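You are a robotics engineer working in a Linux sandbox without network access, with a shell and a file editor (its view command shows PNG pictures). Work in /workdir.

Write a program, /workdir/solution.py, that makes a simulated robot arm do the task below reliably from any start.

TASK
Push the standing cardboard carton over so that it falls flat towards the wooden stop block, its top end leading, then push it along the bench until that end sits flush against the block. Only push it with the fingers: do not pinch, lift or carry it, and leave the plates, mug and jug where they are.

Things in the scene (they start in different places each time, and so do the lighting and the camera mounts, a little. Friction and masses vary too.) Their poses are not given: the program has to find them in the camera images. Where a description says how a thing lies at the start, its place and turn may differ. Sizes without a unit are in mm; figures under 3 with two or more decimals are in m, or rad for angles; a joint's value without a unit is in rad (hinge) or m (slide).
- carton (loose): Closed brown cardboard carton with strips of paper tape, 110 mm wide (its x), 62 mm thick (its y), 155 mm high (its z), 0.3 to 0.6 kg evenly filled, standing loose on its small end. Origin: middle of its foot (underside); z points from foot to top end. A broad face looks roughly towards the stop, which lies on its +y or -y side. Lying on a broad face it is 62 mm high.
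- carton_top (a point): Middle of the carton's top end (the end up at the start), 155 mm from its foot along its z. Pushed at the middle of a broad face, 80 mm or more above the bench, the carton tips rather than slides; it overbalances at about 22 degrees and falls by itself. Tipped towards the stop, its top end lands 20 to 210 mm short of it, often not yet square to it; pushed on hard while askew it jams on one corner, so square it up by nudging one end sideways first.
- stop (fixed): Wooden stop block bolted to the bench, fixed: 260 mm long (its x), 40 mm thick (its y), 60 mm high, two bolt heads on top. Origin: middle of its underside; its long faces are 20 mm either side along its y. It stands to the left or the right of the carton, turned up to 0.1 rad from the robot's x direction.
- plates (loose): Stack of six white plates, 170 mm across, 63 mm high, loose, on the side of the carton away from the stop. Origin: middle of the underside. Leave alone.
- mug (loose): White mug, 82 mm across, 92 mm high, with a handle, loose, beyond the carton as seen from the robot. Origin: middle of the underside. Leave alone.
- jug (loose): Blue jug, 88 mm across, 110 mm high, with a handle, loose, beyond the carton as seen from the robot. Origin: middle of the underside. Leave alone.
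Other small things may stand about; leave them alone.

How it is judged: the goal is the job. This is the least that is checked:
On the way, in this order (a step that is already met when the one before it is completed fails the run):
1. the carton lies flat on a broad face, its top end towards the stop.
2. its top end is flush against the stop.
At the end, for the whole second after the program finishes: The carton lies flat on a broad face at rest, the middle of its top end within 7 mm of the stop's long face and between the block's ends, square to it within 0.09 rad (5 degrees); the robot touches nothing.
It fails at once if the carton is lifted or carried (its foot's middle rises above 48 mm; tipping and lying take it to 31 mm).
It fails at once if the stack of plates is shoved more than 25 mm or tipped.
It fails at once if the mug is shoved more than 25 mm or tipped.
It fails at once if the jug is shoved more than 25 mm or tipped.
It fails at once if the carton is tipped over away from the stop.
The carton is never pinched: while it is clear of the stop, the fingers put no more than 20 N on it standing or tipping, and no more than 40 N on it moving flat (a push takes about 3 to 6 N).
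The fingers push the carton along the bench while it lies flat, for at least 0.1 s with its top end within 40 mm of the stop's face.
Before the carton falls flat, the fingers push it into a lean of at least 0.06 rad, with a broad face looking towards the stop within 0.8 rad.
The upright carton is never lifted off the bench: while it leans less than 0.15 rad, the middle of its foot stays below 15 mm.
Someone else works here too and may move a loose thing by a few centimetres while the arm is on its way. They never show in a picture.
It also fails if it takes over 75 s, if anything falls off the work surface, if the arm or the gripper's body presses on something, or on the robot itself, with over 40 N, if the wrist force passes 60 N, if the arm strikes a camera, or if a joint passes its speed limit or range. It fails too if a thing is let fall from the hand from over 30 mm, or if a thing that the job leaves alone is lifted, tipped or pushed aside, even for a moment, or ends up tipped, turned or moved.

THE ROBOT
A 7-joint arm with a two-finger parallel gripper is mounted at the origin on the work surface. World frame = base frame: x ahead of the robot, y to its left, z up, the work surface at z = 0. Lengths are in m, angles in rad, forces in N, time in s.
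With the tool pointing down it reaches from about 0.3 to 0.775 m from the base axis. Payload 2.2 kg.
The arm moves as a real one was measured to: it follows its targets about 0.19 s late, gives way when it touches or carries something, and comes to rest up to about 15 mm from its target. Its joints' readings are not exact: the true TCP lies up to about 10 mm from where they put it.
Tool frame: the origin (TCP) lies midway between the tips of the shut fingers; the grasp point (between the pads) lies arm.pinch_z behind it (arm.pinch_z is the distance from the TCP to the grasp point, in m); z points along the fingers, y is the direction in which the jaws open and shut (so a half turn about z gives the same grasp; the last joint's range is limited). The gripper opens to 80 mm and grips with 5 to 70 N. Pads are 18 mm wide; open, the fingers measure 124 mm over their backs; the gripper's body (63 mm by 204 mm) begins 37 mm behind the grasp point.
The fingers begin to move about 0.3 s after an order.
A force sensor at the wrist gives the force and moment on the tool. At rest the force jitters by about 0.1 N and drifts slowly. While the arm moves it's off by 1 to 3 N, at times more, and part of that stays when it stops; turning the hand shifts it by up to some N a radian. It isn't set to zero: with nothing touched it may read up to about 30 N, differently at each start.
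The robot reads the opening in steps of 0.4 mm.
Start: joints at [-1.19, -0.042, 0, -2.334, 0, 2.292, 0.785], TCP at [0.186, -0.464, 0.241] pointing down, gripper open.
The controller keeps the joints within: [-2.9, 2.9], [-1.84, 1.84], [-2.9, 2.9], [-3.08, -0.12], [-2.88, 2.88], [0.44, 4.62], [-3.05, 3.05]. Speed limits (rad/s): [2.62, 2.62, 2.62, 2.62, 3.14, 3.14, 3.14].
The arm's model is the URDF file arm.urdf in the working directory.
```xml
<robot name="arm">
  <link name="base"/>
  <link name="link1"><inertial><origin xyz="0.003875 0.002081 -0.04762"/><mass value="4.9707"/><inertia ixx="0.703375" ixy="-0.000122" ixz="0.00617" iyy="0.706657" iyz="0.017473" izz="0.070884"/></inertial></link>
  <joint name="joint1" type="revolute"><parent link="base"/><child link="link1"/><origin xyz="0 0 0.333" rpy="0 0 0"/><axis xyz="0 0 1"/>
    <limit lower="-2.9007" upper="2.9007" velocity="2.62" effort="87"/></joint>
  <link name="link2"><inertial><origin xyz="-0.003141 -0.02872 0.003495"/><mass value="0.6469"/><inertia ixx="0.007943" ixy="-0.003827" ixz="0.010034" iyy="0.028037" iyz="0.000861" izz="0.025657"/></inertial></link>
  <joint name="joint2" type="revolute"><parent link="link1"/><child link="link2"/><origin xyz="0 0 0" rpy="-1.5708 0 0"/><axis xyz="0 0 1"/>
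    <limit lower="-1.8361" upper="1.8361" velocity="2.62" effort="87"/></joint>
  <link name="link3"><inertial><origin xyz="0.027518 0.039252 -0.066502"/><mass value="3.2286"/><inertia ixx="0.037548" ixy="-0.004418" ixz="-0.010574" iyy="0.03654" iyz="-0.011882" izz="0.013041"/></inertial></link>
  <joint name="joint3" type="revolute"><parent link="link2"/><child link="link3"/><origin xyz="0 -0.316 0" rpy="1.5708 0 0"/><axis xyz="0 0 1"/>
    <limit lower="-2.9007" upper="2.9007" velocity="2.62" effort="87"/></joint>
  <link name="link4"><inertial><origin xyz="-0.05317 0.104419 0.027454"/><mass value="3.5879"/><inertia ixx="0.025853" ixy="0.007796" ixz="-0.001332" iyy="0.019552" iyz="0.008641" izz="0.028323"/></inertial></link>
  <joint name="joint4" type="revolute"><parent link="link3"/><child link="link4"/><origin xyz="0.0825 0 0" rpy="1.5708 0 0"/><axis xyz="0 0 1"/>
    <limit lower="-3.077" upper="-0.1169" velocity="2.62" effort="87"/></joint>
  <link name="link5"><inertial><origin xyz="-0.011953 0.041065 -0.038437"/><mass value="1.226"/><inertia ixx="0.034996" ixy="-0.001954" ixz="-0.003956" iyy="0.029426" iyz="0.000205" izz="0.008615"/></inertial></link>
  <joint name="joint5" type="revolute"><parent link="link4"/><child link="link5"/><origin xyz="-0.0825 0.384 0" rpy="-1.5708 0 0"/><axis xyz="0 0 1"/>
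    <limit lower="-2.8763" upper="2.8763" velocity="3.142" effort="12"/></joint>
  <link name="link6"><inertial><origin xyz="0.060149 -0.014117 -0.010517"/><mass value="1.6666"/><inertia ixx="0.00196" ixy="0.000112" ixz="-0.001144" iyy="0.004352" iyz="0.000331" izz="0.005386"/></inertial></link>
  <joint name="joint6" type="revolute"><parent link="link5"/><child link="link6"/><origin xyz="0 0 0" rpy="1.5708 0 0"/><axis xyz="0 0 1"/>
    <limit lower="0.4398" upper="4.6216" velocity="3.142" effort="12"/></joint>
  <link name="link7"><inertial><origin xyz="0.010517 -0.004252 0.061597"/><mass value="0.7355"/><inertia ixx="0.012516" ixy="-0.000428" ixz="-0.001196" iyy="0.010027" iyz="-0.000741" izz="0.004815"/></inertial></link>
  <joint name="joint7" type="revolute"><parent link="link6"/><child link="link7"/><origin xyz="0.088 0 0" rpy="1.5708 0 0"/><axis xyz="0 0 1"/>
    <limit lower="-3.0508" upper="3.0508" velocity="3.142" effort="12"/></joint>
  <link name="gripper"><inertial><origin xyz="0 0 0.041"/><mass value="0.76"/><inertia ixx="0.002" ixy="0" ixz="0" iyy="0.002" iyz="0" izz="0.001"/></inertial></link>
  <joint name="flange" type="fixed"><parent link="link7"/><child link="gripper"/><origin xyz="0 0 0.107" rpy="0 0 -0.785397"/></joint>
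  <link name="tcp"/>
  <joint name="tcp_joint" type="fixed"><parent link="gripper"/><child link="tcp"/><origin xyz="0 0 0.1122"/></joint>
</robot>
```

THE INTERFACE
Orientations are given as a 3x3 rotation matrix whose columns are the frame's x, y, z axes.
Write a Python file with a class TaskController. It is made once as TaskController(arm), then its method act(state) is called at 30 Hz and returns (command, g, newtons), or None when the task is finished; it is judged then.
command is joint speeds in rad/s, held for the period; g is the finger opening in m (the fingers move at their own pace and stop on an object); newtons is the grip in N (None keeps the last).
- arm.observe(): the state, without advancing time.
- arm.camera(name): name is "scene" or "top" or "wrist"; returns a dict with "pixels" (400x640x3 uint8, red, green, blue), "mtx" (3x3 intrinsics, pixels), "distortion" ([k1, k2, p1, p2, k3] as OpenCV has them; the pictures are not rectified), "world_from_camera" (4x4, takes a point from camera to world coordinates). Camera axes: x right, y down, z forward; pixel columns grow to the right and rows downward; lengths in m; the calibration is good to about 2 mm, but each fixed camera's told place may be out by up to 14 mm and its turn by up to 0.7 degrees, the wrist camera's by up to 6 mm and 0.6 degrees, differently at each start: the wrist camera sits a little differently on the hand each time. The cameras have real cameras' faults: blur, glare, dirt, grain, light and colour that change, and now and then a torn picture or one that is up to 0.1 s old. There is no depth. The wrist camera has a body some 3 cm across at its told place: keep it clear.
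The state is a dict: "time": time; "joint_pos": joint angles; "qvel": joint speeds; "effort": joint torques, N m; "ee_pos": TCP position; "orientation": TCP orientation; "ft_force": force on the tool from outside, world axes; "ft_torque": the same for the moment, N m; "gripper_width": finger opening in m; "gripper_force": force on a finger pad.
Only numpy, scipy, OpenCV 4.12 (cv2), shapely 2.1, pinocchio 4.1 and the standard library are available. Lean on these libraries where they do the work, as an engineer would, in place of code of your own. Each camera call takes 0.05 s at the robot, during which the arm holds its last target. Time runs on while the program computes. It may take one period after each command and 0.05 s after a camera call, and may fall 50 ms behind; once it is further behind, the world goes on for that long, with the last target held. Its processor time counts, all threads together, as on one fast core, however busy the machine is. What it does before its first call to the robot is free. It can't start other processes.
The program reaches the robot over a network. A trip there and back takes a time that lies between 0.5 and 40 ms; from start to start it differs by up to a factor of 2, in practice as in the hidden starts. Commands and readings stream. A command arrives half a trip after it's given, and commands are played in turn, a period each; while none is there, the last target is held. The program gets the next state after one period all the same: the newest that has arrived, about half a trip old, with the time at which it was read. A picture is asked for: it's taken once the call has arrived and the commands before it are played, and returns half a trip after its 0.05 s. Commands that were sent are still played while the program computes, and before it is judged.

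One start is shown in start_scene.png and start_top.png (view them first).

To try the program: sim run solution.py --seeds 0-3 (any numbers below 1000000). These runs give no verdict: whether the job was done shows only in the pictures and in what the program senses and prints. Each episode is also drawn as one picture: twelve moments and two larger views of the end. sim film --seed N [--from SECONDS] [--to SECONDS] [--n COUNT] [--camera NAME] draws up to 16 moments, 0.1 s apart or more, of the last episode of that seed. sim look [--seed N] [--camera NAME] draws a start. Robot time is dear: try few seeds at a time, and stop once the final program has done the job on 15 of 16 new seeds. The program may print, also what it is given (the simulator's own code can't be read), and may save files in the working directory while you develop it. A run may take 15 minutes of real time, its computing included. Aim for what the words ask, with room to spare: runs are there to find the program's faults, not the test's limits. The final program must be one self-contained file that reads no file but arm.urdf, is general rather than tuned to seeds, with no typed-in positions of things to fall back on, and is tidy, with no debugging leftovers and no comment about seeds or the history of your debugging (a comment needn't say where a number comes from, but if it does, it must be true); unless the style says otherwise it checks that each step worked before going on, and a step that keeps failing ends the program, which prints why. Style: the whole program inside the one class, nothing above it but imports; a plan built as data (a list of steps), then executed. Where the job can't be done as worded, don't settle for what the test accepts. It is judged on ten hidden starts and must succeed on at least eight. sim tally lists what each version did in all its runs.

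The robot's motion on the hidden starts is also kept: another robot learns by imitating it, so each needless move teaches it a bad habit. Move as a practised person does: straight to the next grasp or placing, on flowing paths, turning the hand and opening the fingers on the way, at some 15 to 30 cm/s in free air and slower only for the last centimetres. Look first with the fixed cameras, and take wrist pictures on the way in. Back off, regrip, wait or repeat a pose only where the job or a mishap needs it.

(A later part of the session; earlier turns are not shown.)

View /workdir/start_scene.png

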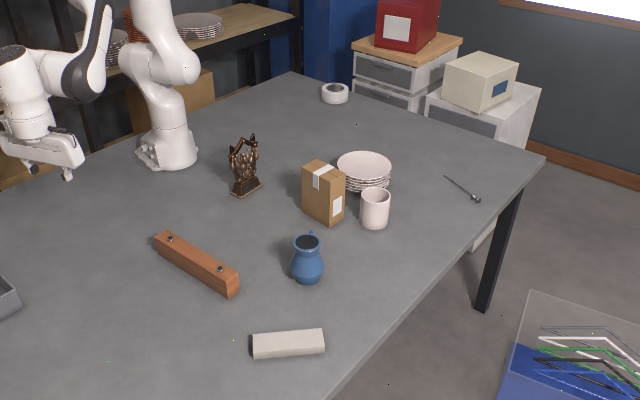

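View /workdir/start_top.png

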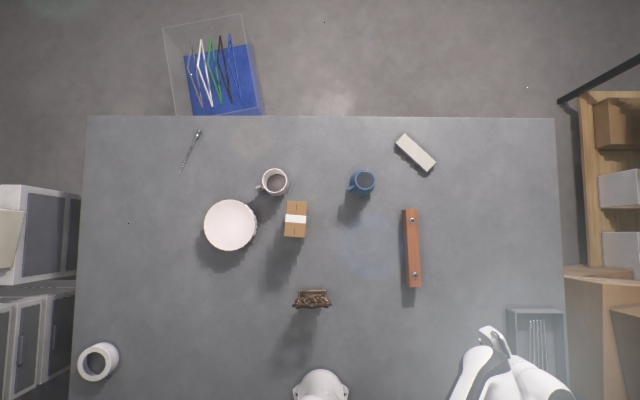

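```bash
cd /workdir; cat > solution.py <<'E'
"""Tip a standing carton towards a stop block and slide it flush, pushing with two spread fingertips."""
import itertools
from collections import deque
from types import SimpleNamespace

import cv2
import numpy as np
import pinocchio as pin
from scipy.spatial.distance import cdist
from scipy.spatial.transform import Rotation


class TaskController:
    """Things have poses (x, y, yaw); the carton's yaw is the way it falls, the stop's the way into its face.

    The hand has poses (x, y, z, yaw, pitch, roll), its yaw being the way it pushes. The jaws stand across
    the push, so that the two fingertips steer the carton, and the wrist camera trails and looks ahead.
    """

    DT = 1 / 30
    WIDTH, THICK, TALL = 0.110, 0.062, 0.155        # carton
    STOP_LENGTH, STOP_THICK, STOP_HEIGHT = 0.260, 0.040, 0.060
    HANDLE_REACH = 0.06       # radius kept for the mug and the jug, with a share for the handle
    CLUTTER_HEIGHT = 0.20     # assumed for things that are not described

    OPENING = 0.05            # between the fingers; both tips land well within the carton's width
    TIP_AHEAD = 0.009         # the fingertips' pushing edges lie this far ahead of the TCP
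    PITCH = 0.2               # fingers lead, so the gripper's body does not hang over the carton
    TIP_HEIGHT, SLIDE_HEIGHT, CRUISE_HEIGHT = 0.125, 0.040, 0.235
    FAST, NEAR, PUSH, CREEP = 0.28, 0.14, 0.09, 0.03
    BUMP_FORCE, SEAT_FORCE, JAM_FORCE = 12.0, 13.0, 25.0
    LAG_TICKS = 6             # the arm follows its targets this many periods late
    SMOOTH_TICKS = 13

    def __init__(self, arm):
        cv2.setNumThreads(1)
        self.arm = arm
        self.model = pin.buildModelFromUrdf("arm.urdf")
        self.data = self.model.createData()
        self.tcp = self.model.getFrameId("tcp")
        self.window = np.hanning(self.SMOOTH_TICKS + 2)[1:-1]
        self.shapes = {
            "standing": self._box(self.THICK, self.WIDTH, self.TALL),
            "lying": self._box(self.TALL, self.WIDTH, self.THICK),
            "stop": self._box(self.STOP_THICK, self.STOP_LENGTH, self.STOP_HEIGHT),
            "mug": self._round((0.039, 0), (0.041, 0.092)),
            "jug": self._round((0.033, 0), (0.044, 0.035), (0.033, 0.110)),
        }
        self.maps = {}
        self.shift = {name: np.zeros(3) for name in ("top", "scene", "wrist")}
        self.state = self.carton = self.stop = None
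        self.crockery, self.clutter = {}, np.empty((0, 2))
        self.seated = False
        plan = [
            {"name": "find the carton and the stop", "do": self._survey, "check": self._check_found, "tries": 4},
            {"name": "tip the carton over", "do": self._tip, "check": self._check_fallen, "tries": 3},
            {"name": "push the carton to the stop", "do": self._slide, "check": self._check_flush, "tries": 4},
        ]
        self.commands = self._execute(plan)

    def act(self, state):
        if self.state is None:
            self._start_motion(state)
        self.state = state
        self.forces.append(np.array(state["ft_force"]))
        return next(self.commands, None)

    def _execute(self, plan):
        """Run each step until its check has no complaint; give up on one that keeps failing."""
        for step in plan:
            for _ in range(step["tries"]):
                yield from step["do"]()
                complaint = step["check"]()
                if complaint is None:
                    break
                print(f"Could not {step['name']}: {complaint}.")
            else:
                print(f"Giving up after {step['tries']} tries to {step['name']}.")
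                return
        print("Done: gap %.1f mm, %.0f mm off the stop's middle, %.3f rad off square."
              % tuple(self._against_stop() * [1000, 1000, 1]))

    # ------------------------------------------------------------------ steps and their checks

    def _survey(self):
        """Find everything with the fixed cameras, and make the two agree on where the stop is."""
        yield self._tick()
        self.carton = self.stop = None
        top, scene = views = [self._view("top"), self._view("scene")]
        spots = self._warm_spots(views)
        stop, carton = (self._find(views, name, spots) for name in ("stop", "standing"))
        if stop is None or carton is None:
            return
        for view, fit in zip(views, stop):
            correction = np.mean([f.pose[:2] for f in stop], axis=0) - fit.pose[:2]
            self.shift[view.name][:2] += correction
            view.eye[:2] += correction
        middle = np.mean([fit.pose for fit in stop], axis=0)
        self.stop = self._locate(views, "stop", middle, 0.016, 0)
        carton = self._locate(views, "standing", np.mean([fit.pose for fit in carton], axis=0), 0.024, 0.12)
        if self.stop is None or carton is None:
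            return
        way = self.stop[:2] - carton[:2]
        for pose in (carton, self.stop):
            pose[2] = (pose[2] + np.pi * (way @ self._along(pose[2]) < 0)) % (2 * np.pi)
        self.carton = carton
        self._find_obstacles(top, scene)

    def _check_found(self):
        return "they are not clear in the fixed cameras' pictures" if self.carton is None else None

    def _tip(self):
        """Swing in behind the carton, sight it on the way down, and push it past its balance."""
        def behind(gap, height):
            return self._hand_pose(self.carton, -self.THICK / 2 - gap, height)

        if self.goal[2] < self.TALL + 0.04:
            yield from self._go(np.r_[self.goal[:2], self.TALL + 0.04, self.goal[3:]], self.NEAR)
        yield from self._go(behind(0.065, self.CRUISE_HEIGHT), self.FAST)
        for gap, height in ((0.055, 0.185), (0.035, self.TIP_HEIGHT + 0.005)):
            yield from self._go(behind(gap, height), self.NEAR)
            if not self._sight_standing():
                yield from self._settle()
                return
        self._tare()
        stroke = [behind(0.025, self.TIP_HEIGHT)]
        for lean in np.linspace(0, 0.62, 5):
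            ahead = self.THICK * (1 - np.cos(lean)) + self.TIP_HEIGHT * np.sin(lean)
            stroke.append(behind(self.TIP_AHEAD - ahead, self.THICK * np.sin(lean) + self.TIP_HEIGHT * np.cos(lean)))
        for pose in stroke:
            if (yield from self._go(pose, self.PUSH, self.BUMP_FORCE)):
                yield from self._back_off()
                return
        yield from self._go(behind(0.028 - self.THICK, self.TIP_HEIGHT + 0.01), self.NEAR)
        yield from self._settle()

    def _check_fallen(self):
        """Look for the carton where it should have landed, and tie the fixed cameras to the hand's frame."""
        landing = self.carton + np.r_[self._along(self.carton[2]) * (self.THICK + self.TALL) / 2, 0]
        for _ in range(2):
            *fixed, wrist = self._view("top"), self._view("scene"), self._view("wrist")
            far, near = (self._locate(views, "lying", landing, 0.056, 0.24) for views in (fixed, [wrist]))
            if far is not None:
                break
        else:
            standing = self._locate(fixed + [wrist], "standing", self.carton, 0.08, 0.36)
            if standing is None:
                return "it is not to be seen lying flat or standing"
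            self.carton = standing
            return "it is still standing"
        self._track_crockery(fixed)
        self.carton = far
        if near is not None and np.linalg.norm((near - far)[:2]) < 0.04:
            self._move_frame((near - far)[:2])
            self.carton = near
        return None

    def _slide(self):
        """Come down behind the carton's foot, steer it square, press it home and let go."""
        self.seated = False
        course, roll = self._choose_course()
        foot = -self.TALL / 2 - self.TIP_AHEAD
        self._tare()
        for height in (self.THICK + 0.03, self.SLIDE_HEIGHT):
            pose = self._hand_pose(self.carton, foot - 0.022, height, roll)
            if (yield from self._go(pose, self.NEAR, self.BUMP_FORCE)):
                yield from self._back_off()
                return
        self._tare()
        for pose in course:
            speed = self.PUSH if self._against_stop(pose)[0] > 0.012 else self.CREEP
            if (yield from self._go(self._hand_pose(pose, foot, self.SLIDE_HEIGHT, roll), speed, self.JAM_FORCE)):
                break
        else:
            beyond = self._hand_pose(course[-1], foot + 0.06, self.SLIDE_HEIGHT, roll)
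            self.seated = yield from self._go(beyond, self.CREEP, self.SEAT_FORCE)
        hand = np.r_[self.state["ee_pos"][:2], self.goal[3]]
        self.carton = hand - np.r_[self._along(hand[2]) * foot, 0]
        yield from self._back_off()

    def _check_flush(self):
        for _ in range(2):
            views = [self._view(name) for name in ("top", "scene", "wrist")]
            carton = self._locate(views, "lying", self.carton, 0.048, 0.36)
            if carton is not None:
                break
        else:
            return "the carton is not to be seen"
        self.carton = carton
        gap, aside, askew = self._against_stop()
        if abs(askew) > 0.05:
            return f"it is {askew:.2f} rad askew"
        if gap > (0.009 if self.seated else 0.003):
            return f"it is {gap * 1000:.0f} mm short"
        if abs(aside) > self.STOP_LENGTH / 2:
            return "it is beyond the end of the stop"
        return None

    # ------------------------------------------------------------------ geometry of the push

    @staticmethod
    def _along(yaw):
        return np.array([np.cos(yaw), np.sin(yaw)]).T

    def _hand_pose(self, pose, ahead, height, roll=0.0):
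        """The hand facing as a thing does, the given distance ahead of the thing's middle."""
        return np.r_[pose[:2] + ahead * self._along(pose[2]), height, pose[2], self.PITCH, roll]

    @staticmethod
    def _orientation(hand):
        return Rotation.from_euler("ZXY", hand[..., [3, 5, 4]] * [1, 1, -1]).as_matrix() * [-1, 1, -1]

    def _against_stop(self, carton=None):
        """The lying carton's top end: gap to the stop's face, offset along it, and angle off square."""
        carton = self.carton if carton is None else carton
        head = carton[:2] + self._along(carton[2]) * self.TALL / 2 - self.stop[:2]
        return np.array([-head @ self._along(self.stop[2]) - self.STOP_THICK / 2,
                         head @ self._along(self.stop[2] + np.pi / 2), carton[2] - self.stop[2]])

    def _choose_course(self):
        """Carton poses that end square to the stop, and a roll of the hand, that keep clear of everything.

        The top end always moves the way it points, so the foot swings round and no corner jams.
        """
        gap, _, askew = self._against_stop()
        run = max(gap - 0.02, min(gap - 0.004, abs(askew) / 5), 0.002)
        t = np.linspace(0, 1, 9)
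        head = self.carton[:2] + self._along(self.carton[2]) * self.TALL / 2
        body = np.array([(x, y, z) for x in (-0.03, 0.03) for y in np.linspace(-0.102, 0.102, 7) for z in (-0.046, -0.11)])
        flanks = np.array([(x, y, 0) for x in np.linspace(-0.5, 0.5, 5) * self.TALL for y in (-self.WIDTH / 2, self.WIDTH / 2)])
        options = []
        for swerve in np.linspace(-1, 1, 7) * min(run, 0.2):
            yaw = self.stop[2] + askew * (1 - t) + 4 * swerve * t * (1 - t)
            strides = self._along((yaw[1:] + yaw[:-1]) / 2) * run / len(t[1:])
            heads = head + np.cumsum(np.r_[[[0, 0]], strides], axis=0)
            course = np.c_[heads - self._along(yaw) * self.TALL / 2, yaw]
            overhang = max(abs(self._against_stop(course[-1])[1]) - 0.05, 0)
            course_cost = overhang + 0.02 * abs(swerve) + 3 * self._crowding(self._place(flanks, course), 0.02)
            for roll in np.linspace(-0.3, 0.3, 5):
                hands = np.array([self._hand_pose(pose, -self.TALL / 2 - self.TIP_AHEAD, self.SLIDE_HEIGHT, roll)
                                  for pose in course])
                points = hands[:, None, :3] + body @ self._orientation(hands).transpose(0, 2, 1)
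                options.append((course_cost + 0.01 * abs(roll) + 3 * self._crowding(points, 0.03), course, roll))
        return min(options, key=lambda option: option[0])[1:]

    def _crowding(self, points, wanted):
        """By how much the points' clearance falls short of the wanted one, summed over the obstacles."""
        points = points.reshape(-1, 3)
        things = [(pose[None, :2], self.HANDLE_REACH, self.shapes[name][:, 2].max()) for name, pose in self.crockery.items()]
        things.append((self.clutter, 0.0, self.CLUTTER_HEIGHT))
        clearances = [np.maximum(cdist(points[:, :2], spots).min(axis=1, initial=1.0) - radius, points[:, 2] - height).min()
                      for spots, radius, height in things]
        return sum(max(wanted - clearance, 0) for clearance in clearances)

    # ------------------------------------------------------------------ motion

    def _start_motion(self, state):
        self.q_start = np.array(state["joint_pos"])
        self.q_sent = self.q_start.copy()
        self.q_trim = np.zeros(7)
        self.q_wanted = deque([self.q_start] * (self.LAG_TICKS + 1), self.LAG_TICKS + 1)
        backwards = np.asarray(state["orientation"])[:, 0]
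        self.goal = np.r_[state["ee_pos"], np.arctan2(backwards[1], backwards[0]) + np.pi, 0, 0]
        self.trail = deque([self.goal] * self.SMOOTH_TICKS, self.SMOOTH_TICKS)
        self.forces = deque(maxlen=3)
        self.force_zero = np.zeros(3)

    def _tick(self):
        """One command: follow the running mean of the goals, which rounds every corner, start and stop."""
        self.trail.append(self.goal)
        q = self._inverse_kinematics(np.average(self.trail, axis=0, weights=self.window), self.q_wanted[-1])
        self.q_trim = np.clip(self.q_trim + 1.5 * self.DT * (self.q_wanted[0] - self.state["joint_pos"]), -0.04, 0.04)
        self.q_wanted.append(q)
        speeds = np.clip((q + self.q_trim - self.q_sent) / self.DT, -1.8, 1.8)
        self.q_sent = self.q_sent + speeds * self.DT
        return speeds, self.OPENING, None

    def _inverse_kinematics(self, hand, q):
        """Newton steps from q; the spare freedom keeps the elbow up and the last joint off its limit."""
        rotation = self._orientation(hand)
        drift = np.zeros(7)
        drift[2] = -0.05 * q[2]
        drift[6] = -0.1 * (q[6] - np.clip(q[6], -2.7, 2.7))
        for _ in range(3):
            jacobian = pin.computeFrameJacobian(self.model, self.data, q, self.tcp, pin.LOCAL_WORLD_ALIGNED)
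            now = pin.updateFramePlacement(self.model, self.data, self.tcp)
            error = np.r_[hand[:3] - now.translation, pin.log3(rotation @ now.rotation.T)]
            step = jacobian.T @ np.linalg.solve(jacobian @ jacobian.T + 1e-4 * np.eye(6), error - jacobian @ drift)
            q = np.clip(q + step + drift, self.model.lowerPositionLimit + 0.08, self.model.upperPositionLimit - 0.08)
            drift = np.zeros(7)
        return q

    def _go(self, pose, speed, max_force=np.inf):
        """Lead the goal to a pose without stopping there. Returns whether the force limit cut it short."""
        way = pose - self.goal
        seconds = max(np.linalg.norm(way[:3]) / speed, np.abs(way[3:]).max() / (5 * speed))
        ticks = max(round(seconds / self.DT), 1)
        for _ in range(ticks):
            if np.linalg.norm(np.mean(self.forces, axis=0) - self.force_zero) > max_force:
                return True
            self.goal = self.goal + way / ticks
            yield self._tick()
        return False

    def _settle(self):
        for _ in range(self.SMOOTH_TICKS):
            yield self._tick()

    def _tare(self):
        self.force_zero = np.mean(self.forces, axis=0)

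    def _back_off(self):
        """Stop leading on, and draw the fingers back and up from where they are."""
        self.goal = np.average(self.trail, axis=0, weights=self.window)
        self.trail.extend([self.goal] * self.SMOOTH_TICKS)
        clear = np.r_[self.state["ee_pos"][:2] - 0.02 * self._along(self.goal[3]), self.goal[2:]]
        yield from self._go(clear, self.NEAR)
        yield from self._go(np.r_[clear[:2] - 0.005 * self._along(clear[3]), self.TIP_HEIGHT + 0.01, clear[3:]], self.NEAR)
        yield from self._settle()

    # ------------------------------------------------------------------ finding things

    def _sight_standing(self):
        """Update the standing carton, which may have been moved, by the wrist camera or else the fixed ones."""
        for names in (["wrist"], ["top", "scene"]):
            pose = self._locate([self._view(name) for name in names], "standing", self.carton, 0.072, 0.36)
            if pose is not None:
                self.carton = pose
                return True
        return False

    def _move_frame(self, offset):
        """Shift the fixed cameras and all that was found with them."""
        for pose in (self.shift["top"], self.shift["scene"], self.stop, *self.crockery.values()):
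            pose[:2] += offset
        self.clutter = self.clutter + offset

    def _find_obstacles(self, top, scene):
        """The mug and the jug beyond the carton, and the outlines of other brown things on the bench."""
        tiles = [np.r_[self.carton[:2] + (x, y), 0] for x in (0.14, 0.27) for y in np.linspace(-0.26, 0.26, 5)]
        for name in ("mug", "jug"):
            found = [self._search([top, scene], name, tile, 0.072, 0) for tile in tiles]
            self.crockery[name] = max(found, key=lambda result: result[1])[0]
        known = np.array([self.carton[:2], self.stop[:2], self.crockery["mug"][:2]])
        others = [rim[::3] for rim in self._warm_blobs(top) if cdist([rim.mean(axis=0)], known).min() > 0.07]
        self.clutter = np.concatenate([np.empty((0, 2)), *others])

    def _track_crockery(self, views):
        for name, old in self.crockery.items():
            pose, score = self._search(views, name, old, 0.056, 0)
            if score > 0.3:
                self.crockery[name] = pose

    def _warm_blobs(self, view):
        """Outlines of the brown patches within the arm's reach, as points 50 mm above the bench."""
        warm = np.nan_to_num(view.warm - np.nanmedian(view.warm[::8, ::8])) > 0.06
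        mask = cv2.morphologyEx(warm.astype(np.uint8), cv2.MORPH_OPEN, np.ones((3, 3)))
        for contour in cv2.findContours(mask, cv2.RETR_EXTERNAL, cv2.CHAIN_APPROX_NONE)[0]:
            rays = np.linalg.solve(view.matrix, np.c_[contour[:, 0], np.ones(len(contour))].T).T
            rim = (view.eye + rays * (0.05 - view.eye[2]) / rays[:, 2:])[:, :2]
            middle = rim.mean(axis=0)
            if 80 < cv2.contourArea(contour) < 8000 and middle[0] > 0.2 and np.hypot(*middle) < 0.9:
                yield rim

    def _warm_spots(self, views):
        spots = []
        for rim in itertools.chain(*map(self._warm_blobs, views)):
            if all(np.linalg.norm(rim.mean(axis=0) - spot[:2]) > 0.03 for spot in spots):
                spots.append(np.r_[rim.mean(axis=0), np.pi / 2])
        return spots

    def _find(self, views, name, spots):
        """Each view's own fit of a shape, at the spot where the views together like it best."""
        found = [[self._search([view], name, spot, 0.048, 0.36) for view in views] for spot in spots]
        if not found:
            return None
        best = max(found, key=lambda results: sum(score for _, score in results))
        fits = [self._refine(view, name, pose) for view, (pose, _) in zip(views, best)]
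        return fits if any(fit.good for fit in fits) else None

    def _locate(self, views, name, guess, reach, turn):
        """Pose of a shape near a guess, from the views that show it well; None if none does."""
        rough, _ = self._search(views, name, guess, reach, turn)
        fits = [fit for fit in (self._refine(view, name, rough) for view in views) if fit.good]
        if not fits:
            return None
        return np.linalg.solve(sum(fit.weight for fit in fits), sum(fit.weight @ fit.pose for fit in fits))

    # ------------------------------------------------------------------ fitting outlines to pictures

    @staticmethod
    def _box(length, width, height):
        return np.array(list(itertools.product((-length / 2, length / 2), (-width / 2, width / 2), (0, height))))

    @staticmethod
    def _round(*rings):
        angles = np.linspace(0, 2 * np.pi, 16, endpoint=False)
        return np.array([(radius * np.cos(a), radius * np.sin(a), z) for radius, z in rings for a in angles])

    @staticmethod
    def _place(points, poses):
        """Points of a thing in the world, for one pose or many."""
        x, y, yaw = np.moveaxis(poses[..., None], -2, 0)
        u, v, z = points.T
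        cos, sin = np.cos(yaw), np.sin(yaw)
        return np.stack(np.broadcast_arrays(x + cos * u - sin * v, y + sin * u + cos * v, z), axis=-1)

    def _view(self, name):
        """A rectified picture as maps of warmth (red over blue) and brightness, the robot blanked out."""
        shot = self.arm.camera(name)
        mtx, frame = np.asarray(shot["mtx"]), np.asarray(shot["world_from_camera"])
        if name not in self.maps:
            self.maps[name] = cv2.initUndistortRectifyMap(
                mtx, np.asarray(shot["distortion"]), None, mtx, shot["pixels"].shape[1::-1], cv2.CV_16SC2)
        pixels = cv2.remap(shot["pixels"], *self.maps[name], cv2.INTER_LINEAR, borderMode=cv2.BORDER_REPLICATE)
        red, green, blue = cv2.split(cv2.GaussianBlur(pixels.astype(np.float32), (0, 0), 0.8))
        view = SimpleNamespace(name=name, eye=frame[:3, 3] + self.shift[name], matrix=mtx @ frame[:3, :3].T,
                               focal=mtx[0, 0], warm=(red - blue) / (red + blue + 20), light=np.log(green + 10))
        hidden = self._hidden(view) > 0
        view.warm[hidden] = view.light[hidden] = np.nan
        return view

    def _hidden(self, view):
        """Mask of the robot and, once it is found, of the stop, whose colour is much like the carton's."""
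        mask = np.zeros(view.warm.shape, np.uint8)
        solids = [] if self.stop is None else [self._place(self.shapes["stop"] * [1.3, 1.03, 1.05], self.stop)]
        if view.name == "wrist":
            mask[-50:] = 1
        else:
            pin.framesForwardKinematics(self.model, self.data, np.array(self.state["joint_pos"]))
            tool = self.data.oMf[self.tcp]
            parts = (self._box(0.04, 0.11, -0.05), self._box(0.08, 0.22, -0.1) - [0, 0, 0.04],
                     self._box(0.06, 0.11, -0.06) + [0.065, 0, -0.07])
            solids += [part @ tool.rotation.T + tool.translation for part in parts]
            joints = [self.data.oMi[i].translation for i in (2, 4, 6, 7)] + [tool.act(np.array([0, 0, -0.16]))]
            ball = self._round((0.045, -0.055), (0.07, 0), (0.045, 0.055))
            solids += [np.r_[ball + a, ball + b] for a, b in itertools.pairwise(joints)]
        for solid in solids:
            if ((solid - view.eye) @ view.matrix[2]).min() > 0.02:
                cv2.fillConvexPoly(mask, cv2.convexHull(self._project(view, solid)).astype(np.int32), 1)
        return mask

    @staticmethod
    def _project(view, points):
        image = (points - view.eye) @ view.matrix.T
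        return (image[..., :2] / np.maximum(image[..., 2:], 1e-3)).astype(np.float32)

    def _sample(self, view, name, points):
        """The map in which the named thing outshines the bench, read at a 2D array of points; NaN if unseen."""
        image = view.light if name == "mug" else view.warm
        values = cv2.remap(image, self._project(view, points), None, cv2.INTER_LINEAR, borderValue=np.nan)
        return -values if name == "jug" else values

    def _outline(self, view, name, pose, count):
        """Points spread along a shape's silhouette, and their outward normals, in the world."""
        corners = self._place(self.shapes[name], pose)
        ring = corners[cv2.convexHull(self._project(view, corners), returnPoints=False)[:, 0]]
        edges = np.roll(ring, -1, axis=0) - ring
        normals = np.cross(edges, ring - view.eye)
        sizes = np.linalg.norm(normals, axis=1)
        normals *= (np.sign(np.sum(normals * (ring - corners.mean(axis=0)), axis=1)) / sizes)[:, None]
        ends = np.r_[0, np.cumsum(sizes)]
        edge, share = np.divmod(np.interp((np.arange(count) + 0.5) / count * ends[-1], ends, np.arange(len(ends))), 1)
        edge = edge.astype(int)
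        return ring[edge] + edges[edge] * (0.06 + 0.88 * share[:, None]), normals[edge]

    def _search(self, views, name, guess, reach, turn, step=0.008):
        """The pose on a grid round a guess with most contrast across the outline, and its score (up to 1)."""
        slides = np.arange(-reach, reach + step / 2, step)
        turns = np.linspace(-turn, turn, 2 * round(turn / 0.12) + 1)
        moves = np.stack(np.meshgrid(slides, slides, turns), axis=-1).reshape(-1, 3)
        middle = np.r_[guess[:2], 0]
        scores = 0
        for view in views:
            points, normals = self._outline(view, name, guess, 40)
            probes = np.r_[points - 0.8 * step * normals, points + 0.8 * step * normals] - middle
            inside, outside = np.hsplit(self._sample(view, name, self._place(probes, middle + moves)), 2)
            scores = scores + np.nan_to_num(np.tanh((inside - outside) / 0.1)).mean(axis=1) / len(views)
        return guess + moves[scores.argmax()], scores.max()

    def _refine(self, view, name, pose):
        """Robust fit of the outline to the picture's edges, allowing for blur and the wrist's unsure height."""
        pixel = np.linalg.norm(view.eye - np.r_[pose[:2], 0.05]) / view.focal
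        noise = max(0.5 * pixel, 0.0007)
        prior = np.diag(np.array([0.03, 0.03, 0.2, 0.006 if view.name == "wrist" else 1e-4, noise]) ** -2.0)
        for span in (0.014, 0.010, 0.008, 0.008):
            points, normals = self._outline(view, name, pose, 120)
            across = np.linspace(-1, 1, 25) * max(span, 4 * pixel)
            profiles = self._sample(view, name, points[:, None] + across[:, None] * normals[:, None])
            seen = np.isfinite(profiles).all(axis=1)
            profiles[~seen] = 0
            drops = profiles[:, :-4] - profiles[:, 4:]
            peaks = np.maximum(drops - 0.5 * drops.max(axis=1, keepdims=True), 0) + 1e-9
            offsets = peaks @ across[2:-2] / peaks.sum(axis=1)
            contrast = profiles[:, :4].mean(axis=1) - profiles[:, -4:].mean(axis=1)
            sharp = contrast > max(0.025, 0.3 * np.percentile(contrast, 90))
            jacobian = np.c_[normals[:, :2], np.cross(points - np.r_[pose[:2], 0], normals)[:, 2],
                             normals[:, 2], np.ones(len(points))]
            change = np.zeros(5)
            for scale in (6, 3, 2, 2):
                weights = sharp / (2 * noise * (1 + ((offsets - jacobian @ change) / (scale * noise)) ** 2)) ** 2
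                information = jacobian.T @ (jacobian * weights[:, None]) + prior
                change = np.linalg.solve(information, jacobian.T @ (weights * offsets))
            pose = pose + change[:3]
        matched = sharp & (np.abs(offsets - jacobian @ change) < 2.5 * noise)
        spread = np.linalg.inv(information)[:3, :3]
        mounting = np.diag([0.005, 0.005, 0.012] if view.name == "scene" else [0.002, 0.002, 0.008]) ** 2
        good = matched.sum() > max(20, 0.6 * seen.sum()) and np.trace(spread[:2, :2]) < 0.008 ** 2
        return SimpleNamespace(pose=pose, weight=np.linalg.inv(spread + mounting), good=good)
E
cat > dev/offline.py <<'E'
import sys,pickle,time,glob; sys.path.insert(0,'.')
import numpy as np,cv2
from solution import TaskController
np.set_printoptions(precision=3,suppress=True,linewidth=200)
T=[]
for i in range(28):
  for k in (0,1):
    d=pickle.load(open(f'data/s{i}.pkl','rb'))
    class A:
        def camera(s,n): return d[n][k]
    c=TaskController(A()); c.act(d['state']); t=time.process_time(); c.act(d['state']); t=time.process_time()-t
    if c.carton is None: print(i,k,'FAIL'); continue
    c0=c.carton.copy()
    c.carton=c.carton+np.r_[c._along(c0[2])*.1085,0]
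    t1=time.process_time(); course,roll=c._choose_course(); t1=time.process_time()-t1
    print(i,k,'%.2f %.3f'%(t,t1),c0,c.stop,c.crockery['mug'][:2],c.crockery['jug'][:2],len(c.clutter),c._against_stop(),c._against_stop(course[-1])[1:2],round(roll,2))
    if k==0:
        v=c._view('top'); im=d['top'][0]['pixels'][...,::-1].copy()
        for n,p in (('standing',c0),('stop',c.stop),*c.crockery.items(),('lying',course[0]),('lying',course[-1])):
            for u in c._project(v,c._outline(v,n,p,40)[0]): cv2.circle(im,tuple(int(round(x)) for x in u),0,(0,255,0) if n!='lying' else (255,0,0),-1)
        for u in c._project(v,np.c_[c.clutter,.05+0*c.clutter[:,0]]): cv2.circle(im,tuple(int(round(x)) for x in u),0,(0,0,255),-1)
        T.append(cv2.resize(im[130:330,170:470],None,fx=1.3,fy=1.3))
T+=[T[0]*0]*2
cv2.imwrite('pics/z.png',np.vstack([np.hstack(T[k*5:k*5+5]) for k in range(6)]))
E
OMP_NUM_THREADS=1 python dev/offline.py
```

View /workdir/pics/z.png

```text
0 0 0.54 0.011 [ 0.55  -0.035  4.557] [ 0.516 -0.335  4.753] [ 0.754 -0.133] [0.722 0.135] 32 [ 0.095  0.01  -0.197] [0.002] 0.0
0 1 0.46 0.012 [ 0.55  -0.035  4.553] [ 0.516 -0.335  4.753] [ 0.754 -0.133] [0.722 0.135] 32 [ 0.095  0.009 -0.201] [0.001] 0.0
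1 0 0.43 0.014 [0.544 0.025 4.661] [ 0.598 -0.376  4.697] [0.75  0.123] [ 0.748 -0.169] 31 [ 0.194 -0.067 -0.035] [-0.05] 0.0
1 1 0.38 0.014 [0.544 0.025 4.661] [ 0.598 -0.377  4.696] [0.75  0.123] [ 0.748 -0.169] 31 [ 0.195 -0.067 -0.035] [-0.05] 0.0
2 0 0.46 0.014 [0.528 0.011 4.476] [ 0.483 -0.377  4.623] [ 0.75  -0.127] [0.782 0.117] 31 [ 0.187 -0.017 -0.146] [-0.029] 0.0
2 1 0.45 0.014 [0.528 0.011 4.475] [ 0.483 -0.378  4.622] [ 0.75  -0.127] [0.782 0.125] 32 [ 0.187 -0.018 -0.146] [-0.03] 0.0
3 0 0.62 0.015 [0.519 0.    4.617] [ 0.582 -0.407  4.647] [0.765 0.178] [ 0.757 -0.13 ] 53 [ 0.196 -0.095 -0.03 ] [-0.078] 0.0
3 1 0.47 0.011 [0.519 0.    4.617] [ 0.582 -0.407  4.647] [0.765 0.178] [ 0.757 -0.13 ] 31 [ 0.196 -0.095 -0.029] [-0.078] 0.0
4 0 0.40 0.011 [0.55  0.061 4.628] [ 0.513 -0.346  4.644] [ 0.78  -0.069] [0.746 0.077] 31 [ 0.202  0.006 -0.016] [0.004] 0.0
4 1 0.33 0.015 [0.549 0.061 4.628] [ 0.513 -0.346  4.645] [ 0.779 -0.069] [0.745 0.077] 31 [ 0.202  0.006 -0.016] [0.005] 0.0
5 0 0.38 0.015 [0.518 0.075 1.74 ] [0.454 0.37  1.472] [0.74  0.131] [ 0.73  -0.079] 93 [ 0.088 -0.043  0.268] [-0.034] 0.0
5 1 0.56 0.015 [0.517 0.075 1.74 ] [0.454 0.37  1.473] [0.739 0.131] [ 0.729 -0.079] 94 [ 0.088 -0.043  0.267] [-0.034] 0.0
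6 0 0.37 0.012 [ 0.543 -0.065  1.609] [0.52  0.358 1.545] [ 0.643 -0.081] [0.731 0.163] 33 [ 0.216 -0.022  0.064] [-0.016] -0.3
6 1 0.44 0.015 [ 0.543 -0.065  1.603] [0.52  0.358 1.545] [0.635 0.171] [0.723 0.163] 32 [ 0.216 -0.023  0.057] [-0.009] -0.3
7 0 0.48 0.013 [0.535 0.096 4.785] [ 0.555 -0.355  4.776] [ 0.765 -0.148] [0.723 0.136] 31 [0.245 0.011 0.009] [0.012] 0.15
7 1 0.57 0.015 [0.535 0.096 4.786] [ 0.555 -0.355  4.776] [ 0.765 -0.148] [0.723 0.136] 31 [0.245 0.011 0.01 ] [0.012] 0.15
8 0 0.36 0.017 [0.575 0.09  1.612] [0.565 0.334 1.537] [0.659 0.162] [0.755 0.122] 32 [ 0.038 -0.004  0.075] [-0.004] -0.3
8 1 0.38 0.014 [0.575 0.09  1.613] [0.565 0.334 1.539] [0.659 0.162] [0.755 0.122] 33 [ 0.038 -0.004  0.075] [-0.003] -0.3
9 0 0.33 0.017 [ 0.58  -0.003  1.81 ] [0.503 0.382 1.654] [ 0.728 -0.093] [0.744 0.143] 30 [ 0.186 -0.016  0.156] [-0.003] 0.0
9 1 0.42 0.014 [ 0.581 -0.003  1.814] [0.504 0.383 1.654] [ 0.721 -0.093] [0.745 0.143] 31 [ 0.188 -0.015  0.16 ] [-0.002] 0.0
10 0 0.35 0.013 [ 0.544 -0.047  4.595] [ 0.517 -0.297  4.777] [ 0.732 -0.095] [0.74  0.131] 31 [ 0.045  0.009 -0.182] [0.006] 0.0
10 1 0.36 0.017 [ 0.544 -0.047  4.595] [ 0.517 -0.297  4.776] [ 0.732 -0.095] [0.74  0.131] 31 [ 0.045  0.009 -0.181] [0.006] 0.0
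11 0 0.38 0.013 [0.476 0.028 1.651] [0.46  0.373 1.498] [ 0.754 -0.176] [0.698 0.166] 0 [ 0.139 -0.013  0.153] [-0.004] 0.0
11 1 0.39 0.014 [0.477 0.028 1.653] [0.46  0.373 1.498] [ 0.755 -0.184] [0.707 0.158] 0 [ 0.14  -0.013  0.155] [-0.004] 0.0
12 0 0.37 0.013 [0.556 0.089 4.657] [ 0.538 -0.298  4.631] [ 0.77  -0.171] [0.736 0.105] 32 [ 0.181 -0.009  0.027] [-0.007] 0.3
12 1 0.34 0.015 [0.555 0.089 4.658] [ 0.538 -0.298  4.631] [ 0.767 -0.171] [0.735 0.105] 32 [ 0.181 -0.009  0.027] [-0.007] 0.3
13 0 0.34 0.015 [0.508 0.054 4.846] [ 0.525 -0.355  4.616] [ 0.714 -0.076] [0.754 0.168] 0 [ 0.205 -0.013  0.23 ] [0.008] 0.3
13 1 0.38 0.014 [0.508 0.054 4.852] [ 0.525 -0.356  4.61 ] [ 0.714 -0.076] [0.754 0.168] 0 [ 0.205 -0.014  0.242] [0.008] 0.3
14 0 0.47 0.014 [ 0.491 -0.041  1.753] [0.496 0.321 1.623] [0.777 0.171] [ 0.721 -0.097] 31 [0.157 0.047 0.13 ] [0.048] 0.3
14 1 0.42 0.013 [ 0.491 -0.041  1.751] [0.496 0.321 1.621] [0.777 0.171] [ 0.721 -0.097] 30 [0.157 0.047 0.129] [0.047] 0.3
15 0 0.42 0.013 [0.541 0.083 1.67 ] [0.528 0.37  1.536] [ 0.779 -0.201] [0.713 0.123] 31 [0.082 0.002 0.134] [0.006] -0.3
15 1 0.43 0.014 [0.541 0.083 1.671] [0.528 0.37  1.536] [ 0.779 -0.201] [0.713 0.123] 31 [0.082 0.002 0.136] [0.006] -0.3
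16 0 0.42 0.012 [0.531 0.026 4.688] [ 0.536 -0.33   4.778] [ 0.777 -0.072] [0.703 0.156] 31 [ 0.15   0.002 -0.09 ] [-0.004] 0.0
16 1 0.42 0.013 [0.531 0.026 4.683] [ 0.536 -0.33   4.778] [ 0.777 -0.072] [0.703 0.156] 31 [ 0.15   0.001 -0.095] [-0.006] 0.0
17 0 0.47 0.013 [ 0.538 -0.065  1.416] [0.56  0.339 1.593] [ 0.768 -0.089] [0.752 0.089] 32 [ 0.2   -0.003 -0.176] [-0.011] -0.3
17 1 0.46 0.016 [ 0.538 -0.065  1.415] [0.56  0.339 1.592] [ 0.768 -0.089] [0.752 0.089] 32 [ 0.2   -0.003 -0.178] [-0.005] -0.3
18 0 0.41 0.010 [0.502 0.013 1.432] [0.592 0.372 1.58 ] [ 0.74  -0.109] [0.748 0.151] 0 [ 0.155  0.066 -0.148] [0.048] 0.0
18 1 0.32 0.013 [0.501 0.011 1.449] [0.592 0.372 1.579] [ 0.739 -0.103] [0.747 0.157] 0 [ 0.156  0.07  -0.129] [0.049] 0.0
19 0 0.50 0.014 [ 0.53  -0.004  1.524] [0.58  0.409 1.581] [0.776 0.182] [ 0.718 -0.07 ] 31 [ 0.207  0.044 -0.058] [0.039] 0.0
19 1 0.50 0.015 [ 0.53  -0.004  1.523] [0.58  0.409 1.582] [0.776 0.182] [ 0.718 -0.07 ] 31 [ 0.207  0.044 -0.059] [0.039] 0.0
20 0 0.49 0.012 [ 0.573 -0.064  1.469] [0.556 0.344 1.672] [ 0.721 -0.218] [0.771 0.082] 32 [ 0.205 -0.013 -0.203] [-0.024] -0.3
20 1 0.45 0.014 [ 0.573 -0.064  1.468] [0.556 0.344 1.671] [ 0.721 -0.218] [0.771 0.082] 31 [ 0.205 -0.014 -0.203] [-0.025] -0.3
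21 0 0.42 0.014 [0.565 0.014 1.314] [0.583 0.369 1.496] [0.713 0.144] [ 0.737 -0.076] 32 [ 0.153 -0.042 -0.182] [-0.046] -0.3
21 1 0.40 0.014 [0.565 0.014 1.316] [0.583 0.369 1.497] [0.713 0.144] [ 0.737 -0.076] 32 [ 0.153 -0.041 -0.181] [-0.046] -0.3
22 0 0.50 0.016 [0.516 0.012 1.699] [0.568 0.4   1.627] [0.688 0.094] [ 0.762 -0.134] 31 [0.179 0.087 0.072] [0.082] -0.15
22 1 0.50 0.013 [0.516 0.012 1.697] [0.568 0.4   1.628] [0.688 0.094] [ 0.762 -0.134] 30 [0.179 0.087 0.069] [0.081] -0.15
23 0 0.47 0.016 [0.505 0.071 4.695] [ 0.588 -0.334  4.647] [ 0.719 -0.117] [0.743 0.103] 67 [ 0.192 -0.1    0.048] [-0.077] 0.0
23 1 0.50 0.014 [0.505 0.071 4.696] [ 0.588 -0.334  4.646] [ 0.719 -0.117] [0.743 0.103] 67 [ 0.192 -0.1    0.05 ] [-0.077] 0.0
24 0 0.36 0.012 [0.553 0.023 4.628] [ 0.547 -0.335  4.636] [ 0.709 -0.075] [0.709 0.095] 32 [ 0.152 -0.023 -0.008] [-0.02] 0.3
24 1 0.36 0.013 [0.553 0.023 4.628] [ 0.547 -0.335  4.636] [ 0.709 -0.075] [0.709 0.095] 32 [ 0.152 -0.023 -0.008] [-0.02] 0.3
25 0 0.39 0.012 [ 0.471 -0.065  4.581] [ 0.563 -0.416  4.774] [ 0.765 -0.179] [0.765 0.139] 0 [ 0.153 -0.106 -0.193] [-0.107] 0.0
25 1 0.32 0.012 [ 0.471 -0.065  4.579] [ 0.563 -0.415  4.773] [ 0.765 -0.179] [0.773 0.137] 0 [ 0.153 -0.107 -0.194] [-0.108] 0.0
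26 0 0.38 0.014 [0.488 0.004 1.562] [0.564 0.337 1.496] [0.726 0.126] [ 0.75  -0.118] 30 [0.132 0.063 0.066] [0.059] 0.0
26 1 0.37 0.013 [0.488 0.004 1.562] [0.564 0.337 1.497] [0.726 0.126] [ 0.75  -0.118] 31 [0.132 0.063 0.065] [0.059] 0.15
27 0 0.43 0.016 [ 0.623 -0.032  4.715] [ 0.518 -0.297  4.655] [ 0.803 -0.13 ] [0.715 0.114] 31 [0.065 0.1   0.059] [0.101] 0.3
27 1 0.44 0.017 [ 0.623 -0.032  4.715] [ 0.518 -0.297  4.655] [ 0.803 -0.13 ] [0.715 0.114] 31 [0.065 0.101 0.059] [0.101] 0.3
```

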